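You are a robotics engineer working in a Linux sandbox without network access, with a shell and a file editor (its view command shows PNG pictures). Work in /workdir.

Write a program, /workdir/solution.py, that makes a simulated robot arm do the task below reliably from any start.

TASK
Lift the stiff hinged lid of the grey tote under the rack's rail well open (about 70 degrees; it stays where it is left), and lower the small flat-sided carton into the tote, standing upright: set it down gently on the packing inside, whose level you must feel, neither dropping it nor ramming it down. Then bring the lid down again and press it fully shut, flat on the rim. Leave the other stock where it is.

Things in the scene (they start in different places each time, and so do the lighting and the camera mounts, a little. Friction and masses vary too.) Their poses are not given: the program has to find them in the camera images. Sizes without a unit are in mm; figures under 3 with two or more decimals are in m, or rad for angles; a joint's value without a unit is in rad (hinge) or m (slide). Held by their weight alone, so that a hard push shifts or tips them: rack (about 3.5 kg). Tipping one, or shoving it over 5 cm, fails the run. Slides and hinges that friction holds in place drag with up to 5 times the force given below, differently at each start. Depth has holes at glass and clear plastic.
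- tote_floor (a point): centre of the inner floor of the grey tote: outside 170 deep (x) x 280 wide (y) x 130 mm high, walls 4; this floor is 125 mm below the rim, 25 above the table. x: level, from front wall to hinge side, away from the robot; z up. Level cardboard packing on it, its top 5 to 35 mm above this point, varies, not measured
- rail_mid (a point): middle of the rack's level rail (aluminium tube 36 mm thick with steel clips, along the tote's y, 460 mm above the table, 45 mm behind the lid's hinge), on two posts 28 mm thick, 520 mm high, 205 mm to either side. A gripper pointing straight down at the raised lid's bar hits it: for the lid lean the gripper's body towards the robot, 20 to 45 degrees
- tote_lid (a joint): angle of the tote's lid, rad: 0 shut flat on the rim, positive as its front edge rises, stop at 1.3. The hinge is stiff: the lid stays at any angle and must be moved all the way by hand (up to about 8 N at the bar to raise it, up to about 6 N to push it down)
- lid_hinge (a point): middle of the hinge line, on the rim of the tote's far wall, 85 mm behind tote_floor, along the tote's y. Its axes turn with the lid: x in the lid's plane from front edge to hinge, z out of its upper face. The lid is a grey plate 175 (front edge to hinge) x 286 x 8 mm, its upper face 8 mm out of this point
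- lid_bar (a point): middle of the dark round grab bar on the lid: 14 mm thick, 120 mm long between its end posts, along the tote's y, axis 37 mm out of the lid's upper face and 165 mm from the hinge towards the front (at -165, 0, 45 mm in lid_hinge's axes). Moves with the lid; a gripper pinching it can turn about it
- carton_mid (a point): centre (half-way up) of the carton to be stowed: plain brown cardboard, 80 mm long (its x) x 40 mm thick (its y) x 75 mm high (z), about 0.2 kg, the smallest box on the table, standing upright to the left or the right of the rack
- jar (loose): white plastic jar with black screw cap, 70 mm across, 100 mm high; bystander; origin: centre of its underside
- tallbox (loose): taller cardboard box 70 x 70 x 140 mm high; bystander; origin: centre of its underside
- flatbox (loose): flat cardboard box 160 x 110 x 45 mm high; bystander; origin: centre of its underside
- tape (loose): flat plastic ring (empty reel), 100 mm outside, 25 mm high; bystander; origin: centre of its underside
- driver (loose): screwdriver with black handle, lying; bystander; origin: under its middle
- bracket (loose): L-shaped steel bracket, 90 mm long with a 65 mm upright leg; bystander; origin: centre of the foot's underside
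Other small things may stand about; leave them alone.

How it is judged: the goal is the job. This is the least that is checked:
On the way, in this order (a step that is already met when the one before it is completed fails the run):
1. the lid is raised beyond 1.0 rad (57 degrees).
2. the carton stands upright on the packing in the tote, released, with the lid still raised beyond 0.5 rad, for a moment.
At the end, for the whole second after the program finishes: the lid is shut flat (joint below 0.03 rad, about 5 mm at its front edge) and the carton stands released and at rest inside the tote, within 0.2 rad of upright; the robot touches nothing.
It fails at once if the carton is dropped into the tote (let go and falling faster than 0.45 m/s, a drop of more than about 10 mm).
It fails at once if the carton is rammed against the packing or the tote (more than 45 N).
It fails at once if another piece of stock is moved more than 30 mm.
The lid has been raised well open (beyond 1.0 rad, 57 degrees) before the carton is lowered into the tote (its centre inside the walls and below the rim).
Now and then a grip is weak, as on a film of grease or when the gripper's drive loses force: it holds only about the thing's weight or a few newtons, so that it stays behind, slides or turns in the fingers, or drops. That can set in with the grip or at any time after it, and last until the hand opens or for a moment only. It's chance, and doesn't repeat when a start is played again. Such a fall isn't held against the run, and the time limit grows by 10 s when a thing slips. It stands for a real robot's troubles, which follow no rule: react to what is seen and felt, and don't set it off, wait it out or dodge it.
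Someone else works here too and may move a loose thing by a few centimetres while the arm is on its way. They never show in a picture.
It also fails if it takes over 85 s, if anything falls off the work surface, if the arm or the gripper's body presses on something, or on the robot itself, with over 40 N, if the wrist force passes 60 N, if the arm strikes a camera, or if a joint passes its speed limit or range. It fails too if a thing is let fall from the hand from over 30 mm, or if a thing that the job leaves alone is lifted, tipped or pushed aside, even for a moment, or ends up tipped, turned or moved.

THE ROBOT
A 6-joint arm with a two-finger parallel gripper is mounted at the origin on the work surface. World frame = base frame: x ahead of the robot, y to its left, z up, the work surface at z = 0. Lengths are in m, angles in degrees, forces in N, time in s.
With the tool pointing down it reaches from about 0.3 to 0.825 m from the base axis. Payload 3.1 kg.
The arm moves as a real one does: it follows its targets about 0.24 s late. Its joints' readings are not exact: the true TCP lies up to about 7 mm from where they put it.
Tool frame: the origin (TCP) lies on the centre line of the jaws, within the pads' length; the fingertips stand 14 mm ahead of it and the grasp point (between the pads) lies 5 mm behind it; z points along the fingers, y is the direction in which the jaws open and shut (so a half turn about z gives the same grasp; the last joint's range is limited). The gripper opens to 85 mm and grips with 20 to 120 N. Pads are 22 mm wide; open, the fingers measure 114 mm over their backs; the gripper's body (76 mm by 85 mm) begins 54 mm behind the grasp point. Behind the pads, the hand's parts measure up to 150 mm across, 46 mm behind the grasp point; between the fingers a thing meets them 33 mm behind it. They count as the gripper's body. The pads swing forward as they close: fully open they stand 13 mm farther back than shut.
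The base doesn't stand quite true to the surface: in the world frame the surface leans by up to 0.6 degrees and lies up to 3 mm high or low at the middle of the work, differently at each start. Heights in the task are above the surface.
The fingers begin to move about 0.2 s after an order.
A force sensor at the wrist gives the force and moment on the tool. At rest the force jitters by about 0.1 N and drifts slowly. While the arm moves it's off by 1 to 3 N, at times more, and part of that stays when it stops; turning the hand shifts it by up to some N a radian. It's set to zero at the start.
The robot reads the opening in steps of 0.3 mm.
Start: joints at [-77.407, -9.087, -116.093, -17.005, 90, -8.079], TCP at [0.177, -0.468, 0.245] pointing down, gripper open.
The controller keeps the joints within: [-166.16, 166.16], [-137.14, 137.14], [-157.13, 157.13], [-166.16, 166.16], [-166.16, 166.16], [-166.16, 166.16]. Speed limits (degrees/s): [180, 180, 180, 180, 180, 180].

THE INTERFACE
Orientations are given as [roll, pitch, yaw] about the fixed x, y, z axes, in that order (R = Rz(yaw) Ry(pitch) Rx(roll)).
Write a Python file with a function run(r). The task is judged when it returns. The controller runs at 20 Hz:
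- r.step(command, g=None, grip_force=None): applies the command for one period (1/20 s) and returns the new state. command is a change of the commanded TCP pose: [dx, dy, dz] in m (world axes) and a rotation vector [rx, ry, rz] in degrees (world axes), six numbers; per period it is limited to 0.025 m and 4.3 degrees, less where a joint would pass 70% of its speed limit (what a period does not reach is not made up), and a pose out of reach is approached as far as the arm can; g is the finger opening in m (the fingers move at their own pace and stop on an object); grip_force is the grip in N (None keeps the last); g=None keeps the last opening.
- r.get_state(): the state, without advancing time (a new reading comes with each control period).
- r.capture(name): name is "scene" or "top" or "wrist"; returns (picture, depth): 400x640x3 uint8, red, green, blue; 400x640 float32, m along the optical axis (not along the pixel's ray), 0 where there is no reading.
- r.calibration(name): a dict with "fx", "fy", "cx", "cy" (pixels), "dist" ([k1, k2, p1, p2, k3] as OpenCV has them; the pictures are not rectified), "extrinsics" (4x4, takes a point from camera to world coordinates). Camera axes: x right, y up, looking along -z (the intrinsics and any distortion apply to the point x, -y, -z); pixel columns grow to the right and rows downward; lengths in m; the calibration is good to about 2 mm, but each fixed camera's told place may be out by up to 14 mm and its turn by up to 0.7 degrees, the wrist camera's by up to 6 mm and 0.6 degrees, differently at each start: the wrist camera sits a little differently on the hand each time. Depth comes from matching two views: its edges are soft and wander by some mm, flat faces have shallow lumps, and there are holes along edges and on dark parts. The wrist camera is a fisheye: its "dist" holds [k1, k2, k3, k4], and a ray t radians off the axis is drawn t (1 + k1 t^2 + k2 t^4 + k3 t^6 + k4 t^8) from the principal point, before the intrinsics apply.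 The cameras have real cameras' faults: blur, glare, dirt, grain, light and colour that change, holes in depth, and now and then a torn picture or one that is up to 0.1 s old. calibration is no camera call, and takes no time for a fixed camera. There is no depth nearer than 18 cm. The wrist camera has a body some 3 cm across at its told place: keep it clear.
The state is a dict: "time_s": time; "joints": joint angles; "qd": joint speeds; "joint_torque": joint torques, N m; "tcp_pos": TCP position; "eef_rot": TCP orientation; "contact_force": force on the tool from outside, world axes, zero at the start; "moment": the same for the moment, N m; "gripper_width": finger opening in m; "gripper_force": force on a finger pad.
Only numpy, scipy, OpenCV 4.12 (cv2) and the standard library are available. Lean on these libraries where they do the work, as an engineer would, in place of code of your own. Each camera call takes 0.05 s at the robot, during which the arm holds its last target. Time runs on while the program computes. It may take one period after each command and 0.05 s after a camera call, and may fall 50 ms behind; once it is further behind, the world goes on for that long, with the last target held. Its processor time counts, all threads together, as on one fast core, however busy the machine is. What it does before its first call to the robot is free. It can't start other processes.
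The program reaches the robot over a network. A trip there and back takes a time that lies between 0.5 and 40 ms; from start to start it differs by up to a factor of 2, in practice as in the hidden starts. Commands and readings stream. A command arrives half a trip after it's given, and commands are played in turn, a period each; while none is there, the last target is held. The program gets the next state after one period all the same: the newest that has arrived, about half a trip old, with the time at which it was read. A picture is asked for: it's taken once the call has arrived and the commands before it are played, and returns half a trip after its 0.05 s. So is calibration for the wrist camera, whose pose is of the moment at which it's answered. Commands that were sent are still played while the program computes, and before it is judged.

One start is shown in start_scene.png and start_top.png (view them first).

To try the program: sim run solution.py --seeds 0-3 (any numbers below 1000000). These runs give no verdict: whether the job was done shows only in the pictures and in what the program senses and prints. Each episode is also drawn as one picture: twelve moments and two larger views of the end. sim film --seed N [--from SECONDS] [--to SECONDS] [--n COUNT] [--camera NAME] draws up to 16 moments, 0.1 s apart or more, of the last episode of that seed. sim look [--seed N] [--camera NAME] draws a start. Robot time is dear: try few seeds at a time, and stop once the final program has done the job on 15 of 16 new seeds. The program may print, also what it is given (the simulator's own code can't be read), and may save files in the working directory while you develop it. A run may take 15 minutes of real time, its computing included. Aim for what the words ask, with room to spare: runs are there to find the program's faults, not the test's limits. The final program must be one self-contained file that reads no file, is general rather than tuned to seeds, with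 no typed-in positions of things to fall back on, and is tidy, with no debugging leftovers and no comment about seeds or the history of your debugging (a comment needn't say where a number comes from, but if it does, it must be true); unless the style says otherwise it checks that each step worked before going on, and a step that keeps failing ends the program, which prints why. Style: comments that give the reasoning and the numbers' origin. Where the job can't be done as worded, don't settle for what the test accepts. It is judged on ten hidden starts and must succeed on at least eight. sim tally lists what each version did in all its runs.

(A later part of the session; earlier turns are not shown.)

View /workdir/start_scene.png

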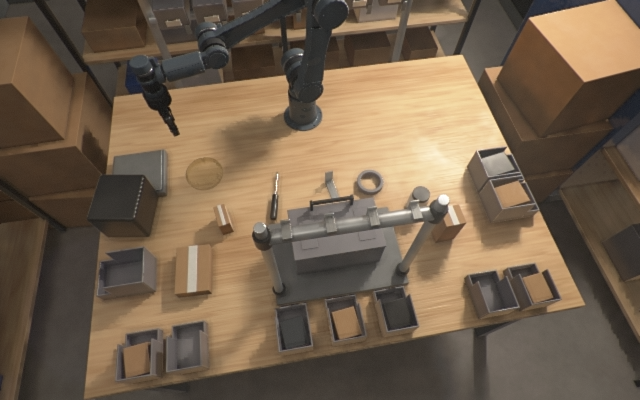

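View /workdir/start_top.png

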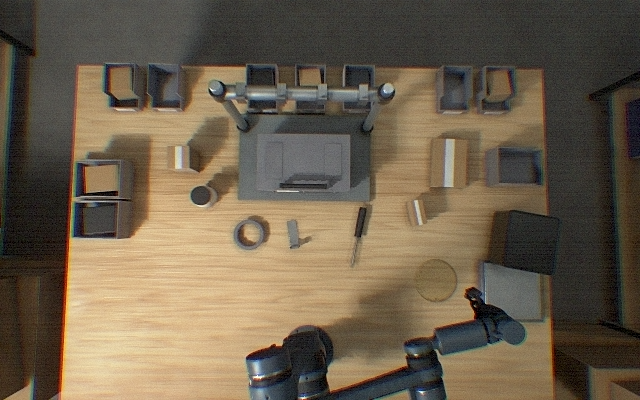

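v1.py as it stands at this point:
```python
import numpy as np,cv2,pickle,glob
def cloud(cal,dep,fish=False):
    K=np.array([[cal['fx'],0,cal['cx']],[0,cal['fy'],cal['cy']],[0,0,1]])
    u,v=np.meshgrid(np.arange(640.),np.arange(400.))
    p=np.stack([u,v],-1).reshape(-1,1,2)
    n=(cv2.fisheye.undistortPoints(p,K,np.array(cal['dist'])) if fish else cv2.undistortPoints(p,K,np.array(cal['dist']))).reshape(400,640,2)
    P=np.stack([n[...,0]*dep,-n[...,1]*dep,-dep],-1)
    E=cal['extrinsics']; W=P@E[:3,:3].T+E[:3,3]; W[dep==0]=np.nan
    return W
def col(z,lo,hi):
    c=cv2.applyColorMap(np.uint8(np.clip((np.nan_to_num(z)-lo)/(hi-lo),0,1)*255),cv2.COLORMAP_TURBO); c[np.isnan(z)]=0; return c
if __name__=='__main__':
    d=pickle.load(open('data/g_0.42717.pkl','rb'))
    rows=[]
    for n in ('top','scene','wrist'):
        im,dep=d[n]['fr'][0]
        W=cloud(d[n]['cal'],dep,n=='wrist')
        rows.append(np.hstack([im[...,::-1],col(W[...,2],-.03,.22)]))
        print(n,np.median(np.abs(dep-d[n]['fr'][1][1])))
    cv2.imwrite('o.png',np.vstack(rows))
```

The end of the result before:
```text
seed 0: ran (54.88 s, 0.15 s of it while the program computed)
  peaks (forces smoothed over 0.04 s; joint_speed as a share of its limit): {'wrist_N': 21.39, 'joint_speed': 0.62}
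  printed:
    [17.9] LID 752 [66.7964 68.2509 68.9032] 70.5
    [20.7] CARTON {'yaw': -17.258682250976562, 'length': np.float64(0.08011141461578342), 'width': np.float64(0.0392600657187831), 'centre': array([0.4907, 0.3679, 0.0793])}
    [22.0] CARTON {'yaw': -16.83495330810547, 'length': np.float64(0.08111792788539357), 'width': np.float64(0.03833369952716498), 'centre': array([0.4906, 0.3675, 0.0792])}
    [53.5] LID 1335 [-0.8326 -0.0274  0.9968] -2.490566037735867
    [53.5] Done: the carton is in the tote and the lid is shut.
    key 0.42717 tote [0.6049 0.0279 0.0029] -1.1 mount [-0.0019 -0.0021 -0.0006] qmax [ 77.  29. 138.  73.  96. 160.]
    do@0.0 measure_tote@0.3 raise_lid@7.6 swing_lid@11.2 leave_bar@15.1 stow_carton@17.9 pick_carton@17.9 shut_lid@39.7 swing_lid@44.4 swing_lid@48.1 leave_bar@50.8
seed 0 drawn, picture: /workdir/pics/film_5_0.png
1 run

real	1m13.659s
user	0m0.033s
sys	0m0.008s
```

View /workdir/pics/film_5_0.png

```bash
cd /workdir; cat > lg.py <<'E'
import sys,pickle,numpy as np
np.set_printoptions(precision=1,suppress=True,floatmode='fixed',linewidth=200)
d=pickle.load(open('data/r_%s.pkl'%sys.argv[1],'rb'))
for a in sys.argv[2:]:
    t0,t1,k=map(float,a.split(':')); print('--')
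    for p,g,s in [l for l in d['log'] if t0<=l[2]['time_s']<=t1][::int(k)]:
        print('%.2f'%s['time_s'],(p[:3]-d['origin'])@d['axes']*1000,(s['tcp_pos']-p[:3])@d['axes']*1000,'F',s['contact_force']@d['axes'],'M',s['moment']@d['axes']*100,'w %.1f %.0f'%(s['gripper_width']*1000,s['gripper_force']))
E
cat > cp.py <<'E'
import sys
from v1 import *
d=pickle.load(open('data/r_%s.pkl'%sys.argv[1],'rb'))
C=[c for c in d['caps']]; print([(c[0][0],round(c[3]['time_s'],1)) for c in C]); rows=[]
for t in sys.argv[2:]:
    n,cal,(im,dep),s=min(C,key=lambda c:abs(c[3]['time_s']-float(t)))
    rows.append(np.hstack([im[...,::-1],col(cloud(cal,dep,n=='wrist')[...,2],-.03,.3)]))
cv2.imwrite('o.png',np.vstack(rows))
E
python3 lg.py 0.42717 9.5:16.5:5 23:33:6 33:38:2 43:52:4; python3 cp.py 0.42717 25.3 26.8 30.5 39.7
```

View /workdir/o.png

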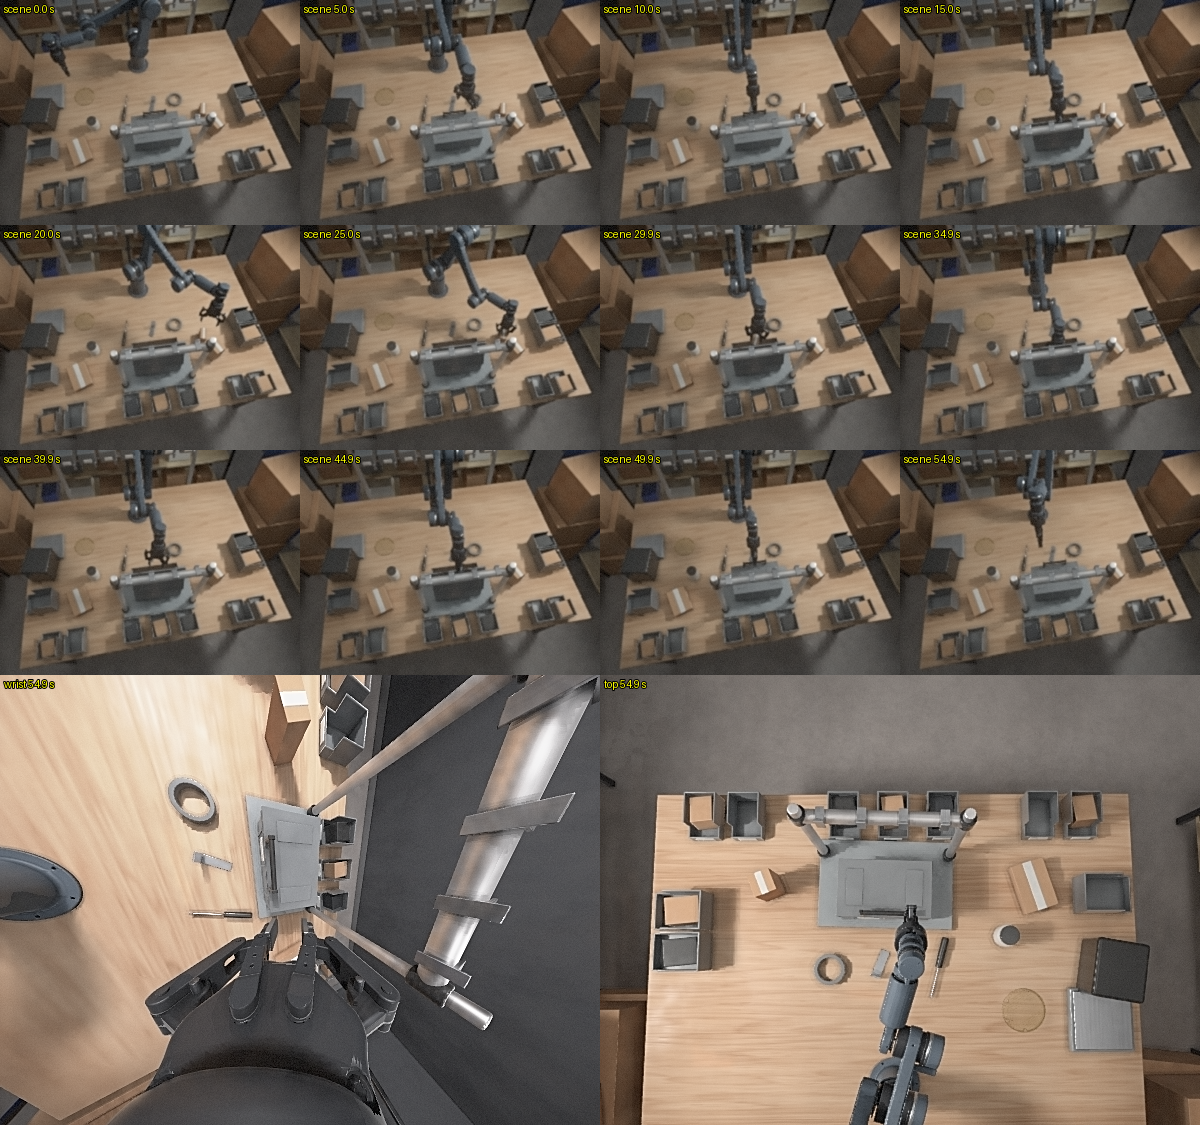

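```text
--
9.52 [-90.4   0.0 217.2] [-2.0 -1.3  7.6] F [-2.6 -7.0 -0.9] M [-25.2  37.0  -3.2] w 31.9 0
9.77 [-85.1   0.0 205.9] [-3.9 -1.2 11.1] F [-2.4 -6.7 -0.7] M [-24.6  37.5  -3.4] w 31.9 0
10.02 [-80.2  -0.0 195.5] [-4.6 -1.1  9.5] F [-2.7 -6.3 -1.6] M [-23.6  38.1  -3.5] w 31.9 0
10.27 [-78.7  -0.0 192.3] [-2.6 -1.0  3.3] F [-2.9 -7.2 -1.2] M [-24.4  38.2  -2.7] w 31.9 0
10.52 [-78.7  -0.0 192.3] [-0.2 -1.1  2.3] F [-2.4 -7.0 -0.8] M [-23.4  37.7  -3.7] w 31.9 0
10.77 [-78.7  -0.0 192.3] [ 0.3 -1.1  2.3] F [-2.5 -7.0 -0.7] M [-23.4  36.9  -3.1] w 31.9 0
11.02 [-78.7  -0.0 192.3] [-0.1 -1.4  1.2] F [-12.9  -6.2  -3.4] M [ -1.7 261.3   2.8] w 12.3 39
11.27 [-78.8  -0.0 192.3] [-0.0 -1.4  1.3] F [-10.0  -6.4  -3.7] M [-11.1 184.5  -1.3] w 12.3 39
11.52 [-77.6  -0.0 197.7] [-1.2 -1.4 -4.1] F [-9.9 -6.4 -3.7] M [-12.7 183.6  -1.7] w 12.3 39
11.77 [-73.2  -0.0 211.2] [ -4.9  -1.5 -15.1] F [-9.1 -6.7 -6.4] M [ -8.0 194.1   1.3] w 12.3 39
12.02 [-66.6  -0.0 226.3] [ -7.7  -1.6 -18.5] F [-22.2  -6.8  -3.4] M [ -8.7 412.9  -2.5] w 12.3 40
12.27 [-59.1  -0.0 240.9] [ -8.0  -1.8 -17.6] F [-20.6  -6.2  -1.9] M [-17.1 373.5  -6.4] w 12.3 39
12.52 [-50.4  -0.0 254.9] [ -8.4  -1.9 -15.8] F [-20.7  -6.1   0.2] M [-24.9 365.4 -10.1] w 12.3 39
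12.77 [-40.4  -0.0 268.0] [ -9.1  -2.0 -14.3] F [-15.3  -7.5  -1.8] M [-27.5 282.3  -9.7] w 12.3 39
13.02 [-28.5  -0.0 279.4] [-11.2  -2.2 -12.9] F [  6.1  -8.4 -18.7] M [-27.2  53.0  -9.1] w 12.3 39
13.27 [-14.9  -0.0 288.6] [-12.0  -2.3  -8.8] F [ -1.0  -6.5 -14.8] M [-25.6 119.2  -9.2] w 12.3 39
13.52 [ -0.5  -0.0 296.7] [-11.9  -2.5  -4.8] F [ -3.1  -6.7 -12.8] M [-32.1 151.5 -10.2] w 12.3 39
13.77 [ 14.4  -0.0 303.6] [-11.9  -2.6  -1.9] F [-9.4 -8.1 -3.5] M [-38.3 197.6 -13.3] w 12.3 40
14.02 [ 29.7   0.0 309.6] [-12.0  -2.7   0.2] F [-11.0  -8.0  -2.6] M [-40.0 214.0 -13.1] w 12.3 40
14.27 [ 45.5   0.0 314.1] [-12.3  -2.9   2.2] F [-10.2  -8.7  -2.9] M [-40.5 215.0 -13.7] w 12.3 39
14.52 [ 61.3  -0.0 316.9] [-12.1  -3.0   4.2] F [-9.2 -7.3 -2.4] M [-40.4 205.3 -12.4] w 12.3 39
14.77 [ 70.4  -0.0 317.9] [-6.7 -3.1  6.1] F [-9.7 -7.5 -0.6] M [-38.8 196.8 -11.8] w 12.0 39
15.02 [ 71.5   0.0 318.0] [-0.2 -3.1  7.0] F [-9.8 -8.2 -1.7] M [-38.7 196.2 -11.6] w 12.0 39
15.27 [ 71.5   0.0 318.0] [ 1.5 -3.1  7.3] F [-9.0 -7.9 -1.5] M [-40.7 179.7 -12.7] w 12.0 39
15.52 [ 71.5   0.0 318.0] [ 1.9 -2.0  7.3] F [-2.8 -7.2 -0.8] M [-24.6  37.7  -4.3] w 31.9 0
15.77 [ 69.7   0.0 321.9] [ 3.5 -1.4  2.1] F [-2.1 -7.1 -0.7] M [-23.7  37.2  -3.1] w 31.9 0
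16.02 [ 53.9  -0.6 353.0] [ 14.2  -0.5 -25.4] F [-2.6 -7.6 -1.2] M [-25.0  35.5  -2.6] w 31.9 0
16.27 [ 19.2 -13.3 372.6] [ 29.4  12.6 -13.3] F [-1.5 -7.7 -0.8] M [-22.9  33.8  -2.2] w 31.9 0
--
23.02 [-120.6  337.4   87.9] [ 0.2 -0.8  8.8] F [ 1.3 -6.1  1.0] M [-18.4   8.2   1.4] w 84.9 0
23.32 [-120.6  337.4   73.3] [ 0.2 -0.8 12.6] F [ 1.9 -6.4  0.7] M [-18.0   8.5   1.5] w 84.9 0
23.62 [-120.6  337.4   58.7] [ 0.1 -0.8 12.7] F [ 2.3 -6.5  0.8] M [-17.6   8.1   0.8] w 84.9 0
23.92 [-120.6  337.4   53.3] [ 0.0 -0.9  5.8] F [ 2.2 -7.0  0.4] M [-18.0   7.4   1.0] w 84.9 0
24.22 [-120.6  337.4   53.3] [ 0.1 -0.8  2.8] F [ 2.1 -6.5  0.9] M [-17.5   7.7   1.4] w 84.9 0
24.52 [-120.6  337.4   53.3] [ 0.4 -1.3  2.4] F [ 1.8 -6.7  0.9] M [-17.4   9.0   0.8] w 77.3 0
24.82 [-120.6  337.4   53.3] [ 0.6 -1.3  2.5] F [ 1.2 -6.2  1.3] M [-10.8 -14.7   0.3] w 39.3 41
25.12 [-120.6  337.4   53.3] [ 0.6 -1.3  2.5] F [ 1.9 -6.8  1.0] M [-17.3   5.5   0.8] w 39.3 41
25.62 [-120.6  337.4   54.0] [ 0.6 -1.3  1.8] F [ 2.0 -6.7  0.9] M [-16.2   5.5  -0.1] w 39.3 41
25.92 [-120.6  337.4   72.6] [ -0.9  -2.2 -16.0] F [ 1.6 -6.8 -3.0] M [-17.1  22.3   0.5] w 39.3 40
26.22 [-120.6  337.4   83.3] [-1.3 -2.6 -7.1] F [ 1.5 -6.2 -1.9] M [-15.2  14.7   0.2] w 39.3 40
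26.52 [-120.6  337.4   83.3] [-0.3 -1.8  0.7] F [ 1.7 -6.2 -1.6] M [-14.0  16.4   0.7] w 39.3 40
27.02 [-120.6  337.4  101.2] [  0.1  -1.6 -13.9] F [ 1.7 -7.1 -2.0] M [-14.3  19.1   0.6] w 39.3 40
27.32 [-120.6  337.4  170.8] [  0.7  -1.2 -46.4] F [ 3.0 -5.6 -3.0] M [-14.7  18.1   1.1] w 39.3 40
27.62 [-118.7  327.4  235.6] [ -0.6   9.2 -41.5] F [ 2.3 -5.7 -0.2] M [-9.8 18.2  1.1] w 39.3 40
27.92 [-106.4  265.0  247.0] [-6.6 45.4 -1.9] F [ 3.4 -7.0 -1.5] M [-6.6 14.0  2.3] w 39.3 40
28.22 [-91.9 191.4 247.0] [-8.1 52.7  6.5] F [ 0.7 -5.3 -2.1] M [-15.0  21.5  -0.0] w 39.3 41
28.52 [-77.4 117.8 247.0] [-7.9 53.3  7.4] F [ 0.1 -8.4 -2.4] M [-13.7  18.8   1.0] w 39.3 41
28.82 [-53.6  47.4 247.0] [-14.9  51.0   7.5] F [ 1.6 -8.7 -2.2] M [-12.5  17.4   0.5] w 39.3 40
29.12 [-31.2   2.4 247.0] [-15.1  29.6   6.0] F [ 3.5 -6.4 -0.7] M [-14.5  15.2   0.3] w 39.3 40
29.42 [-30.0   0.0 247.0] [-2.0  1.0  3.8] F [ 1.5 -7.7 -0.9] M [-18.5  16.2  -0.3] w 39.3 41
29.92 [-30.0   0.0 247.0] [ 0.3 -1.0  2.3] F [ 1.6 -6.5 -1.7] M [-11.7  17.9   1.1] w 39.3 41
30.22 [-25.9   0.0 229.5] [-1.3 -1.2 18.1] F [ 1.3 -6.9 -1.3] M [-13.7  19.6   1.7] w 39.3 41
30.52 [-17.8   0.0 194.4] [-3.8 -1.3 27.8] F [ 1.4 -7.0 -1.1] M [-13.7  17.9   1.4] w 39.3 41
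30.82 [-10.2  -0.0 161.4] [-3.5 -1.5 26.7] F [ 1.7 -7.1 -1.2] M [-13.0  17.9   0.1] w 39.3 41
31.12 [ -8.0  -0.0 152.0] [-0.5 -1.6  9.2] F [ 1.5 -7.1 -2.0] M [-11.9  17.5   0.1] w 39.3 41
31.42 [ -8.0  -0.0 152.0] [ 0.5 -1.6  3.3] F [ 1.7 -6.9 -1.5] M [-13.5  17.1   0.0] w 39.3 41
31.92 [ -7.7  -0.0 149.2] [ 0.3 -1.6  4.9] F [ 1.5 -6.7 -1.5] M [-13.3  17.9   0.9] w 39.3 41
32.22 [ -6.6  -0.0 138.1] [-0.3 -1.7 10.0] F [ 1.7 -6.8 -1.4] M [-13.5  17.2   0.8] w 39.3 41
32.52 [ -5.4  -0.0 126.4] [-0.4 -1.7 10.5] F [ 1.6 -6.7 -1.5] M [-13.4  17.1   0.8] w 39.3 41
32.82 [ -5.0   0.0 122.0] [ 0.1 -1.2  5.2] F [ 1.7 -7.0 -1.1] M [-13.3  18.2   1.2] w 39.3 41
--
33.02 [ -5.0   0.0 122.0] [ 0.4 -1.0  3.0] F [ 1.4 -6.8 -1.5] M [-13.7  17.9   0.7] w 39.3 41
33.12 [ -5.0   0.0 122.0] [ 0.4 -1.0  2.7] F [ 1.7 -6.6 -1.3] M [-13.2  17.1   1.2] w 39.3 41
33.22 [ -5.0  -0.0 121.9] [ 0.4 -1.0  2.6] F [ 1.7 -6.6 -1.3] M [-13.1  17.8   1.0] w 39.3 41
33.32 [ -5.0  -0.0 121.6] [ 0.4 -1.1  2.8] F [ 1.6 -6.8 -1.3] M [-12.0  18.8   0.7] w 39.3 41
33.42 [ -5.0  -0.0 120.9] [ 0.4 -1.0  3.3] F [ 1.6 -6.8 -1.3] M [-13.0  17.0   0.3] w 39.3 41
33.52 [ -5.0  -0.0 120.0] [ 0.4 -1.0  3.8] F [ 1.4 -6.7 -1.3] M [-13.3  17.4   0.7] w 39.3 41
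33.62 [ -5.0  -0.0 119.0] [ 0.4 -1.1  4.2] F [ 1.8 -6.5 -1.6] M [-13.7  17.2   1.8] w 39.3 41
33.72 [ -5.0  -0.0 118.0] [ 0.4 -1.1  4.3] F [ 1.6 -6.6 -1.5] M [-13.8  18.2   1.3] w 39.3 41
33.82 [ -5.0  -0.0 117.0] [ 0.4 -1.0  4.4] F [ 2.2 -6.8 -1.2] M [-13.0  17.1   0.6] w 39.3 41
33.92 [ -5.0  -0.0 116.0] [ 0.4 -1.2  4.4] F [ 1.8 -7.0 -1.0] M [-14.9  16.2   0.3] w 39.3 41
34.02 [ -5.0  -0.0 115.0] [ 0.4 -1.2  4.5] F [ 1.4 -6.9 -0.9] M [-13.4  17.6  -0.4] w 39.3 41
34.12 [ -5.0  -0.0 114.0] [ 0.4 -1.2  4.5] F [ 1.7 -6.8 -1.3] M [-13.6  18.2   1.2] w 39.3 41
34.22 [ -5.0  -0.0 113.0] [ 0.4 -1.2  4.5] F [ 1.4 -6.7 -1.6] M [-12.3  17.7   0.7] w 39.3 41
34.32 [ -5.0  -0.0 112.0] [ 0.4 -1.2  4.5] F [ 1.7 -6.8 -1.9] M [-13.3  17.1   1.1] w 39.3 41
34.42 [ -5.0  -0.0 111.0] [ 0.4 -1.2  4.5] F [ 1.3 -7.0 -1.4] M [-13.4  17.0   1.6] w 39.3 41
34.52 [ -5.0  -0.0 110.0] [ 0.4 -1.2  4.5] F [ 1.9 -6.5 -1.2] M [-13.8  17.2   1.1] w 39.3 41
34.62 [ -5.0  -0.0 109.0] [ 0.4 -1.2  4.5] F [ 1.4 -6.8 -1.3] M [-12.6  17.7   0.4] w 39.3 41
34.72 [ -5.0  -0.0 108.0] [ 0.4 -1.2  4.5] F [ 1.7 -6.8 -1.1] M [-13.2  18.1   1.2] w 39.3 41
34.82 [ -5.0  -0.0 107.0] [ 0.4 -1.2  4.5] F [ 1.7 -6.5 -1.2] M [-12.1  17.2   1.9] w 39.3 41
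34.92 [ -5.0  -0.0 106.0] [ 0.4 -1.2  4.5] F [ 1.5 -6.4 -1.6] M [-13.6  18.4   1.5] w 39.3 41
35.02 [ -5.0  -0.0 105.0] [ 0.4 -1.2  4.5] F [ 1.7 -6.7 -2.0] M [-13.9  15.6  -0.8] w 39.3 41
35.12 [ -5.0  -0.0 104.0] [ 0.4 -1.2  4.5] F [ 1.9 -7.0 -1.5] M [-13.6  18.3   1.5] w 39.3 41
35.22 [ -5.0  -0.0 103.0] [ 0.4 -1.2  4.5] F [ 1.6 -6.8 -1.3] M [-13.5  18.3   0.9] w 39.3 41
35.32 [ -5.0  -0.0 102.0] [ 0.4 -1.2  4.5] F [ 1.5 -6.9 -1.2] M [-13.5  19.7   1.3] w 39.3 41
35.42 [ -5.0  -0.0 101.0] [ 0.4 -1.2  4.5] F [ 1.5 -6.9 -1.5] M [-13.5  16.7   1.0] w 39.3 41
35.52 [ -5.0  -0.0 100.0] [ 0.4 -1.2  4.5] F [ 1.6 -6.9 -1.3] M [-13.2  16.3   0.7] w 39.3 41
35.62 [-5.0 -0.0 99.0] [ 0.4 -1.2  4.5] F [ 1.5 -6.8 -1.3] M [-14.3  17.1  -0.6] w 39.3 41
35.72 [-5.0 -0.0 98.0] [ 0.4 -1.2  4.5] F [ 1.5 -6.6 -1.5] M [-13.1  17.6   1.1] w 39.3 41
35.82 [-5.0 -0.0 97.0] [ 0.4 -1.2  4.5] F [ 1.7 -6.6 -1.7] M [-14.2  18.3   1.2] w 39.3 41
35.92 [-5.0 -0.0 96.0] [ 0.4 -1.2  4.5] F [ 1.4 -6.8 -1.2] M [-13.5  17.2   0.4] w 39.3 41
36.02 [-5.0 -0.0 95.0] [ 0.4 -1.2  4.5] F [ 1.6 -7.0 -1.2] M [-14.1  17.7   1.5] w 39.3 41
36.12 [-5.0 -0.0 94.0] [ 0.4 -1.2  4.5] F [ 1.5 -6.9 -1.2] M [-12.8  16.6   1.0] w 39.3 41
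36.22 [-5.0 -0.0 93.0] [ 0.4 -1.2  4.5] F [ 1.4 -7.0 -1.5] M [-12.8  17.4   1.5] w 39.3 41
36.32 [-5.0 -0.0 92.0] [ 0.4 -1.2  4.5] F [ 1.8 -7.0 -1.5] M [-13.0  16.9   1.4] w 39.3 41
36.42 [-5.0 -0.0 91.0] [ 0.5 -1.2  4.7] F [ 0.3 -6.6  0.2] M [-12.0  38.8   1.3] w 39.3 41
36.52 [-5.0 -0.0 90.0] [ 1.0 -1.2  5.6] F [-1.5 -7.2  4.9] M [-16.1  83.2  -0.4] w 39.3 41
36.62 [-5.0 -0.0 91.5] [ 1.4 -1.2  4.1] F [-3.8 -6.8  8.8] M [-13.1 110.4  -3.0] w 39.3 42
36.72 [-5.0 -0.0 91.5] [ 1.4 -1.2  4.1] F [-3.5 -6.9  8.3] M [-13.5 107.4  -2.5] w 39.3 42
36.82 [-5.0 -0.0 91.5] [ 1.4 -1.2  4.1] F [-3.4 -7.0  8.3] M [-13.7 106.9  -0.6] w 39.3 42
37.12 [-5.0 -0.0 91.5] [ 1.4 -1.2  4.1] F [-3.5 -6.9  8.3] M [-12.6 108.4  -0.5] w 39.3 42
37.22 [-5.0 -0.0 91.5] [ 1.4 -1.2  4.1] F [-3.4 -6.9  8.3] M [-14.1 108.1  -0.3] w 39.3 42
37.32 [-5.0 -0.0 91.5] [ 1.4 -1.2  4.0] F [ 1.8 -6.7  1.9] M [-16.3   6.7   0.7] w 40.7 0
37.42 [-5.0 -0.0 91.5] [ 0.9 -1.2  3.1] F [ 1.8 -6.7  1.1] M [-16.1   8.3   1.4] w 55.1 0
37.52 [-5.0 -0.0 91.5] [ 0.9 -1.2  3.0] F [ 1.7 -6.9  0.8] M [-18.2   8.7   1.6] w 60.1 0
37.62 [-5.0 -0.0 91.5] [ 0.9 -1.2  3.0] F [ 1.7 -6.9  0.8] M [-17.6   8.8   1.2] w 60.1 0
37.72 [-5.0 -0.0 92.6] [ 0.9 -1.2  1.9] F [ 1.7 -6.9  0.9] M [-17.1   8.4   1.5] w 60.1 0
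37.82 [-5.0 -0.0 97.9] [ 0.8 -1.2 -3.5] F [ 1.7 -6.9  1.4] M [-18.1   6.9   1.4] w 60.1 0
37.92 [ -5.0  -0.0 107.6] [ -0.7  -1.2 -14.7] F [ 1.2 -7.2 -0.1] M [-17.4  12.6   0.5] w 60.1 0
--
43.02 [ 66.2   0.0 333.7] [-3.0 -1.5 12.7] F [-2.4 -6.9 -0.5] M [-22.9  37.7  -2.7] w 31.9 0
43.22 [ 70.4  -0.0 324.6] [-2.8 -1.2 15.2] F [-2.0 -6.8  0.2] M [-23.2  34.7  -3.6] w 31.9 0
43.42 [ 73.2  -0.0 318.8] [-2.3 -1.1 10.4] F [-2.3 -7.1 -1.0] M [-24.4  38.4  -2.8] w 31.9 0
43.62 [ 73.6  -0.0 317.8] [-0.5 -1.1  4.9] F [-2.0 -6.7 -0.9] M [-23.0  37.0  -3.2] w 31.9 0
43.82 [ 73.6  -0.0 317.8] [ 0.3 -1.3  3.0] F [-2.3 -6.8 -0.6] M [-24.2  37.6  -3.2] w 31.9 0
44.02 [ 73.6  -0.0 317.8] [ 0.4 -1.3  2.6] F [-2.4 -7.1 -0.7] M [-23.2  36.8  -4.3] w 31.9 0
44.22 [ 73.6  -0.0 317.8] [ 0.4 -1.3  2.4] F [-1.6 -7.1 -0.9] M [-25.2  11.9  -3.9] w 16.1 1
44.42 [ 73.6  -0.0 317.8] [ 0.6 -1.3  3.0] F [-3.4 -7.0  1.8] M [-21.6  32.9  -7.0] w 12.3 41
44.62 [ 72.5  -0.0 317.8] [ 1.7 -1.3  3.1] F [-3.4 -6.9  1.8] M [-19.9  33.3  -6.6] w 12.3 41
44.82 [ 65.9  -0.0 317.2] [ 7.7 -1.3  3.6] F [ 1.7 -6.9  8.7] M [ -25.1 -110.5   -8.3] w 12.3 42
45.02 [ 53.9  -0.0 315.7] [13.7 -1.3  4.6] F [ 3.7 -7.4  9.2] M [ -27.3 -156.1   -9.6] w 12.3 42
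45.22 [ 40.9  -0.0 313.0] [15.8 -1.2  6.1] F [ 2.0 -7.6  8.5] M [ -26.0 -138.0   -7.0] w 12.3 41
45.42 [ 28.2  -0.0 309.4] [16.0 -1.1  7.6] F [ 1.7 -7.3  8.7] M [ -28.7 -138.0   -6.7] w 12.3 41
45.62 [ 15.8  -0.0 304.7] [15.6 -1.0  8.3] F [ 1.0 -7.6  7.6] M [ -31.4 -115.6   -6.6] w 12.3 41
45.82 [  3.8  -0.0 299.1] [15.0 -0.9  8.9] F [-0.3 -7.4  8.4] M [-24.5 -93.6  -4.8] w 12.3 41
46.02 [ -7.6  -0.0 292.4] [14.4 -0.8  9.6] F [-1.3 -7.2  8.5] M [-24.7 -70.0  -3.5] w 12.3 42
46.22 [-18.5  -0.0 285.0] [13.7 -0.7 10.4] F [ 6.2 -8.1  2.6] M [ -32.1 -131.3   -9.1] w 12.3 41
46.42 [-28.8  -0.0 276.6] [12.9 -0.6 11.1] F [ 0.9 -5.8  5.1] M [-25.7 -96.0  -3.8] w 12.3 42
46.62 [-38.4  -0.0 267.4] [12.2 -0.5 12.2] F [-0.1 -7.5  6.1] M [-24.9 -82.6  -3.0] w 12.3 41
46.82 [-47.2  -0.0 257.6] [11.3 -0.4 12.6] F [-2.0 -7.3  5.8] M [-26.5 -69.0  -5.6] w 12.3 42
47.02 [-55.2  -0.0 247.1] [10.2 -0.3 13.0] F [-2.6 -7.5  4.9] M [-23.5 -53.2  -4.5] w 12.3 42
47.22 [-62.4  -0.0 236.0] [ 9.3 -0.2 13.5] F [-1.2 -6.3  4.0] M [-16.3 -39.1  -1.9] w 12.3 42
47.42 [-68.6  -0.0 224.3] [ 8.0 -0.1 14.8] F [ 7.7 -6.0  0.3] M [ -18.0 -152.2   -4.4] w 12.3 41
47.62 [-73.1  -0.0 213.0] [ 6.1 -0.0 15.7] F [ 9.1 -6.0 -1.9] M [  -3.1 -180.7    4.1] w 12.3 40
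47.82 [-75.1  -0.0 206.7] [ 3.7  0.1 12.4] F [-0.7 -6.1  3.8] M [ -7.0 -48.4  -0.6] w 12.3 41
48.02 [-75.5  -0.0 205.7] [1.3 0.2 5.8] F [-4.8 -6.1  5.1] M [-16.9  10.2  -6.3] w 12.3 42
48.22 [-75.6  -0.0 205.7] [0.7 0.2 4.1] F [-4.2 -6.8  5.1] M [-16.3  -5.7  -5.4] w 12.3 42
48.42 [-75.9  -0.0 205.3] [0.8 0.2 4.2] F [-2.1 -6.6  4.5] M [-14.7 -37.9  -5.3] w 12.3 42
48.62 [-76.3  -0.0 204.1] [1.1 0.2 5.0] F [-1.3 -7.0  4.5] M [-13.3 -52.3  -5.3] w 12.3 42
48.82 [-76.9  -0.0 202.3] [1.2 0.2 5.3] F [ 0.8 -6.6  2.8] M [-12.5 -65.0  -4.6] w 12.3 42
49.02 [-77.4  -0.0 200.6] [1.0 0.2 4.8] F [-1.6 -6.7  4.6] M [-13.3 -36.6  -6.0] w 12.3 42
49.22 [-77.9  -0.0 198.9] [0.9 0.2 4.4] F [-1.3 -5.7  3.5] M [-14.0 -34.5  -4.8] w 12.3 42
49.42 [-78.5  -0.0 197.2] [0.9 0.2 4.3] F [-2.2 -5.0  4.4] M [ 12.6 -29.1   7.7] w 12.3 42
49.62 [-79.0  -0.0 195.4] [0.9 0.2 4.4] F [-3.6 -3.7  5.1] M [ 28.0 -21.6  15.4] w 12.3 42
49.82 [-79.5  -0.0 193.7] [0.9 0.2 4.2] F [-0.8 -3.5  3.7] M [ 38.4 -42.4  19.3] w 12.3 42
50.02 [-79.9  -0.0 192.0] [0.9 0.2 4.3] F [-1.2 -1.4  4.2] M [ 71.8 -42.6  32.4] w 12.3 42
50.22 [-80.4  -0.0 190.2] [1.2 0.2 5.3] F [-6.3 -1.3  8.6] M [72.6  0.2 32.5] w 12.3 43
50.42 [-81.1  -0.0 188.5] [1.9 0.2 6.9] F [-11.9  -1.6  14.6] M [71.7 52.4 31.9] w 12.3 44
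50.62 [-81.5  -0.0 187.7] [2.4 0.2 7.6] F [-11.8  -1.4  17.7] M [71.3 24.4 31.1] w 12.3 44
50.82 [-81.5  -0.0 187.7] [2.3 0.2 7.6] F [-9.9 -1.5 17.1] M [70.5  0.9 31.8] w 12.3 44
51.02 [-81.5  -0.0 187.7] [2.3 0.1 7.3] F [ 2.2 -1.6 10.8] M [  45.8 -134.9   28.2] w 13.7 7
51.22 [-81.5  -0.0 187.7] [ 0.0 -4.5  1.6] F [-2.3 -6.6 -0.8] M [-20.6  37.9  -1.7] w 31.9 0
51.42 [-82.2  -0.0 189.0] [ 0.5 -3.4 -0.3] F [-2.4 -6.9 -0.8] M [-23.9  38.0  -3.4] w 31.9 0
51.62 [-90.6  -0.0 207.1] [  7.5  -2.7 -16.9] F [-2.0 -6.8 -1.6] M [-24.2  36.4  -3.9] w 31.9 0
51.82 [-103.1   -4.2  241.8] [ 12.7   2.4 -32.0] F [-2.0 -8.2 -1.1] M [-23.3  37.1  -3.5] w 31.9 0
[('t', 0.1), ('t', 0.2), ('t', 0.3), ('w', 4.0), ('w', 4.1), ('w', 7.5), ('w', 7.5), ('w', 17.8), ('w', 17.9), ('w', 20.6), ('w', 20.7), ('w', 21.9), ('w', 22.0), ('w', 25.4), ('w', 25.5), ('w', 26.7), ('w', 26.8), ('w', 29.8), ('w', 29.9), ('w', 31.6), ('w', 31.7), ('w', 37.0), ('w', 37.1), ('w', 39.6), ('w', 39.7), ('w', 53.4), ('w', 53.5)]
```

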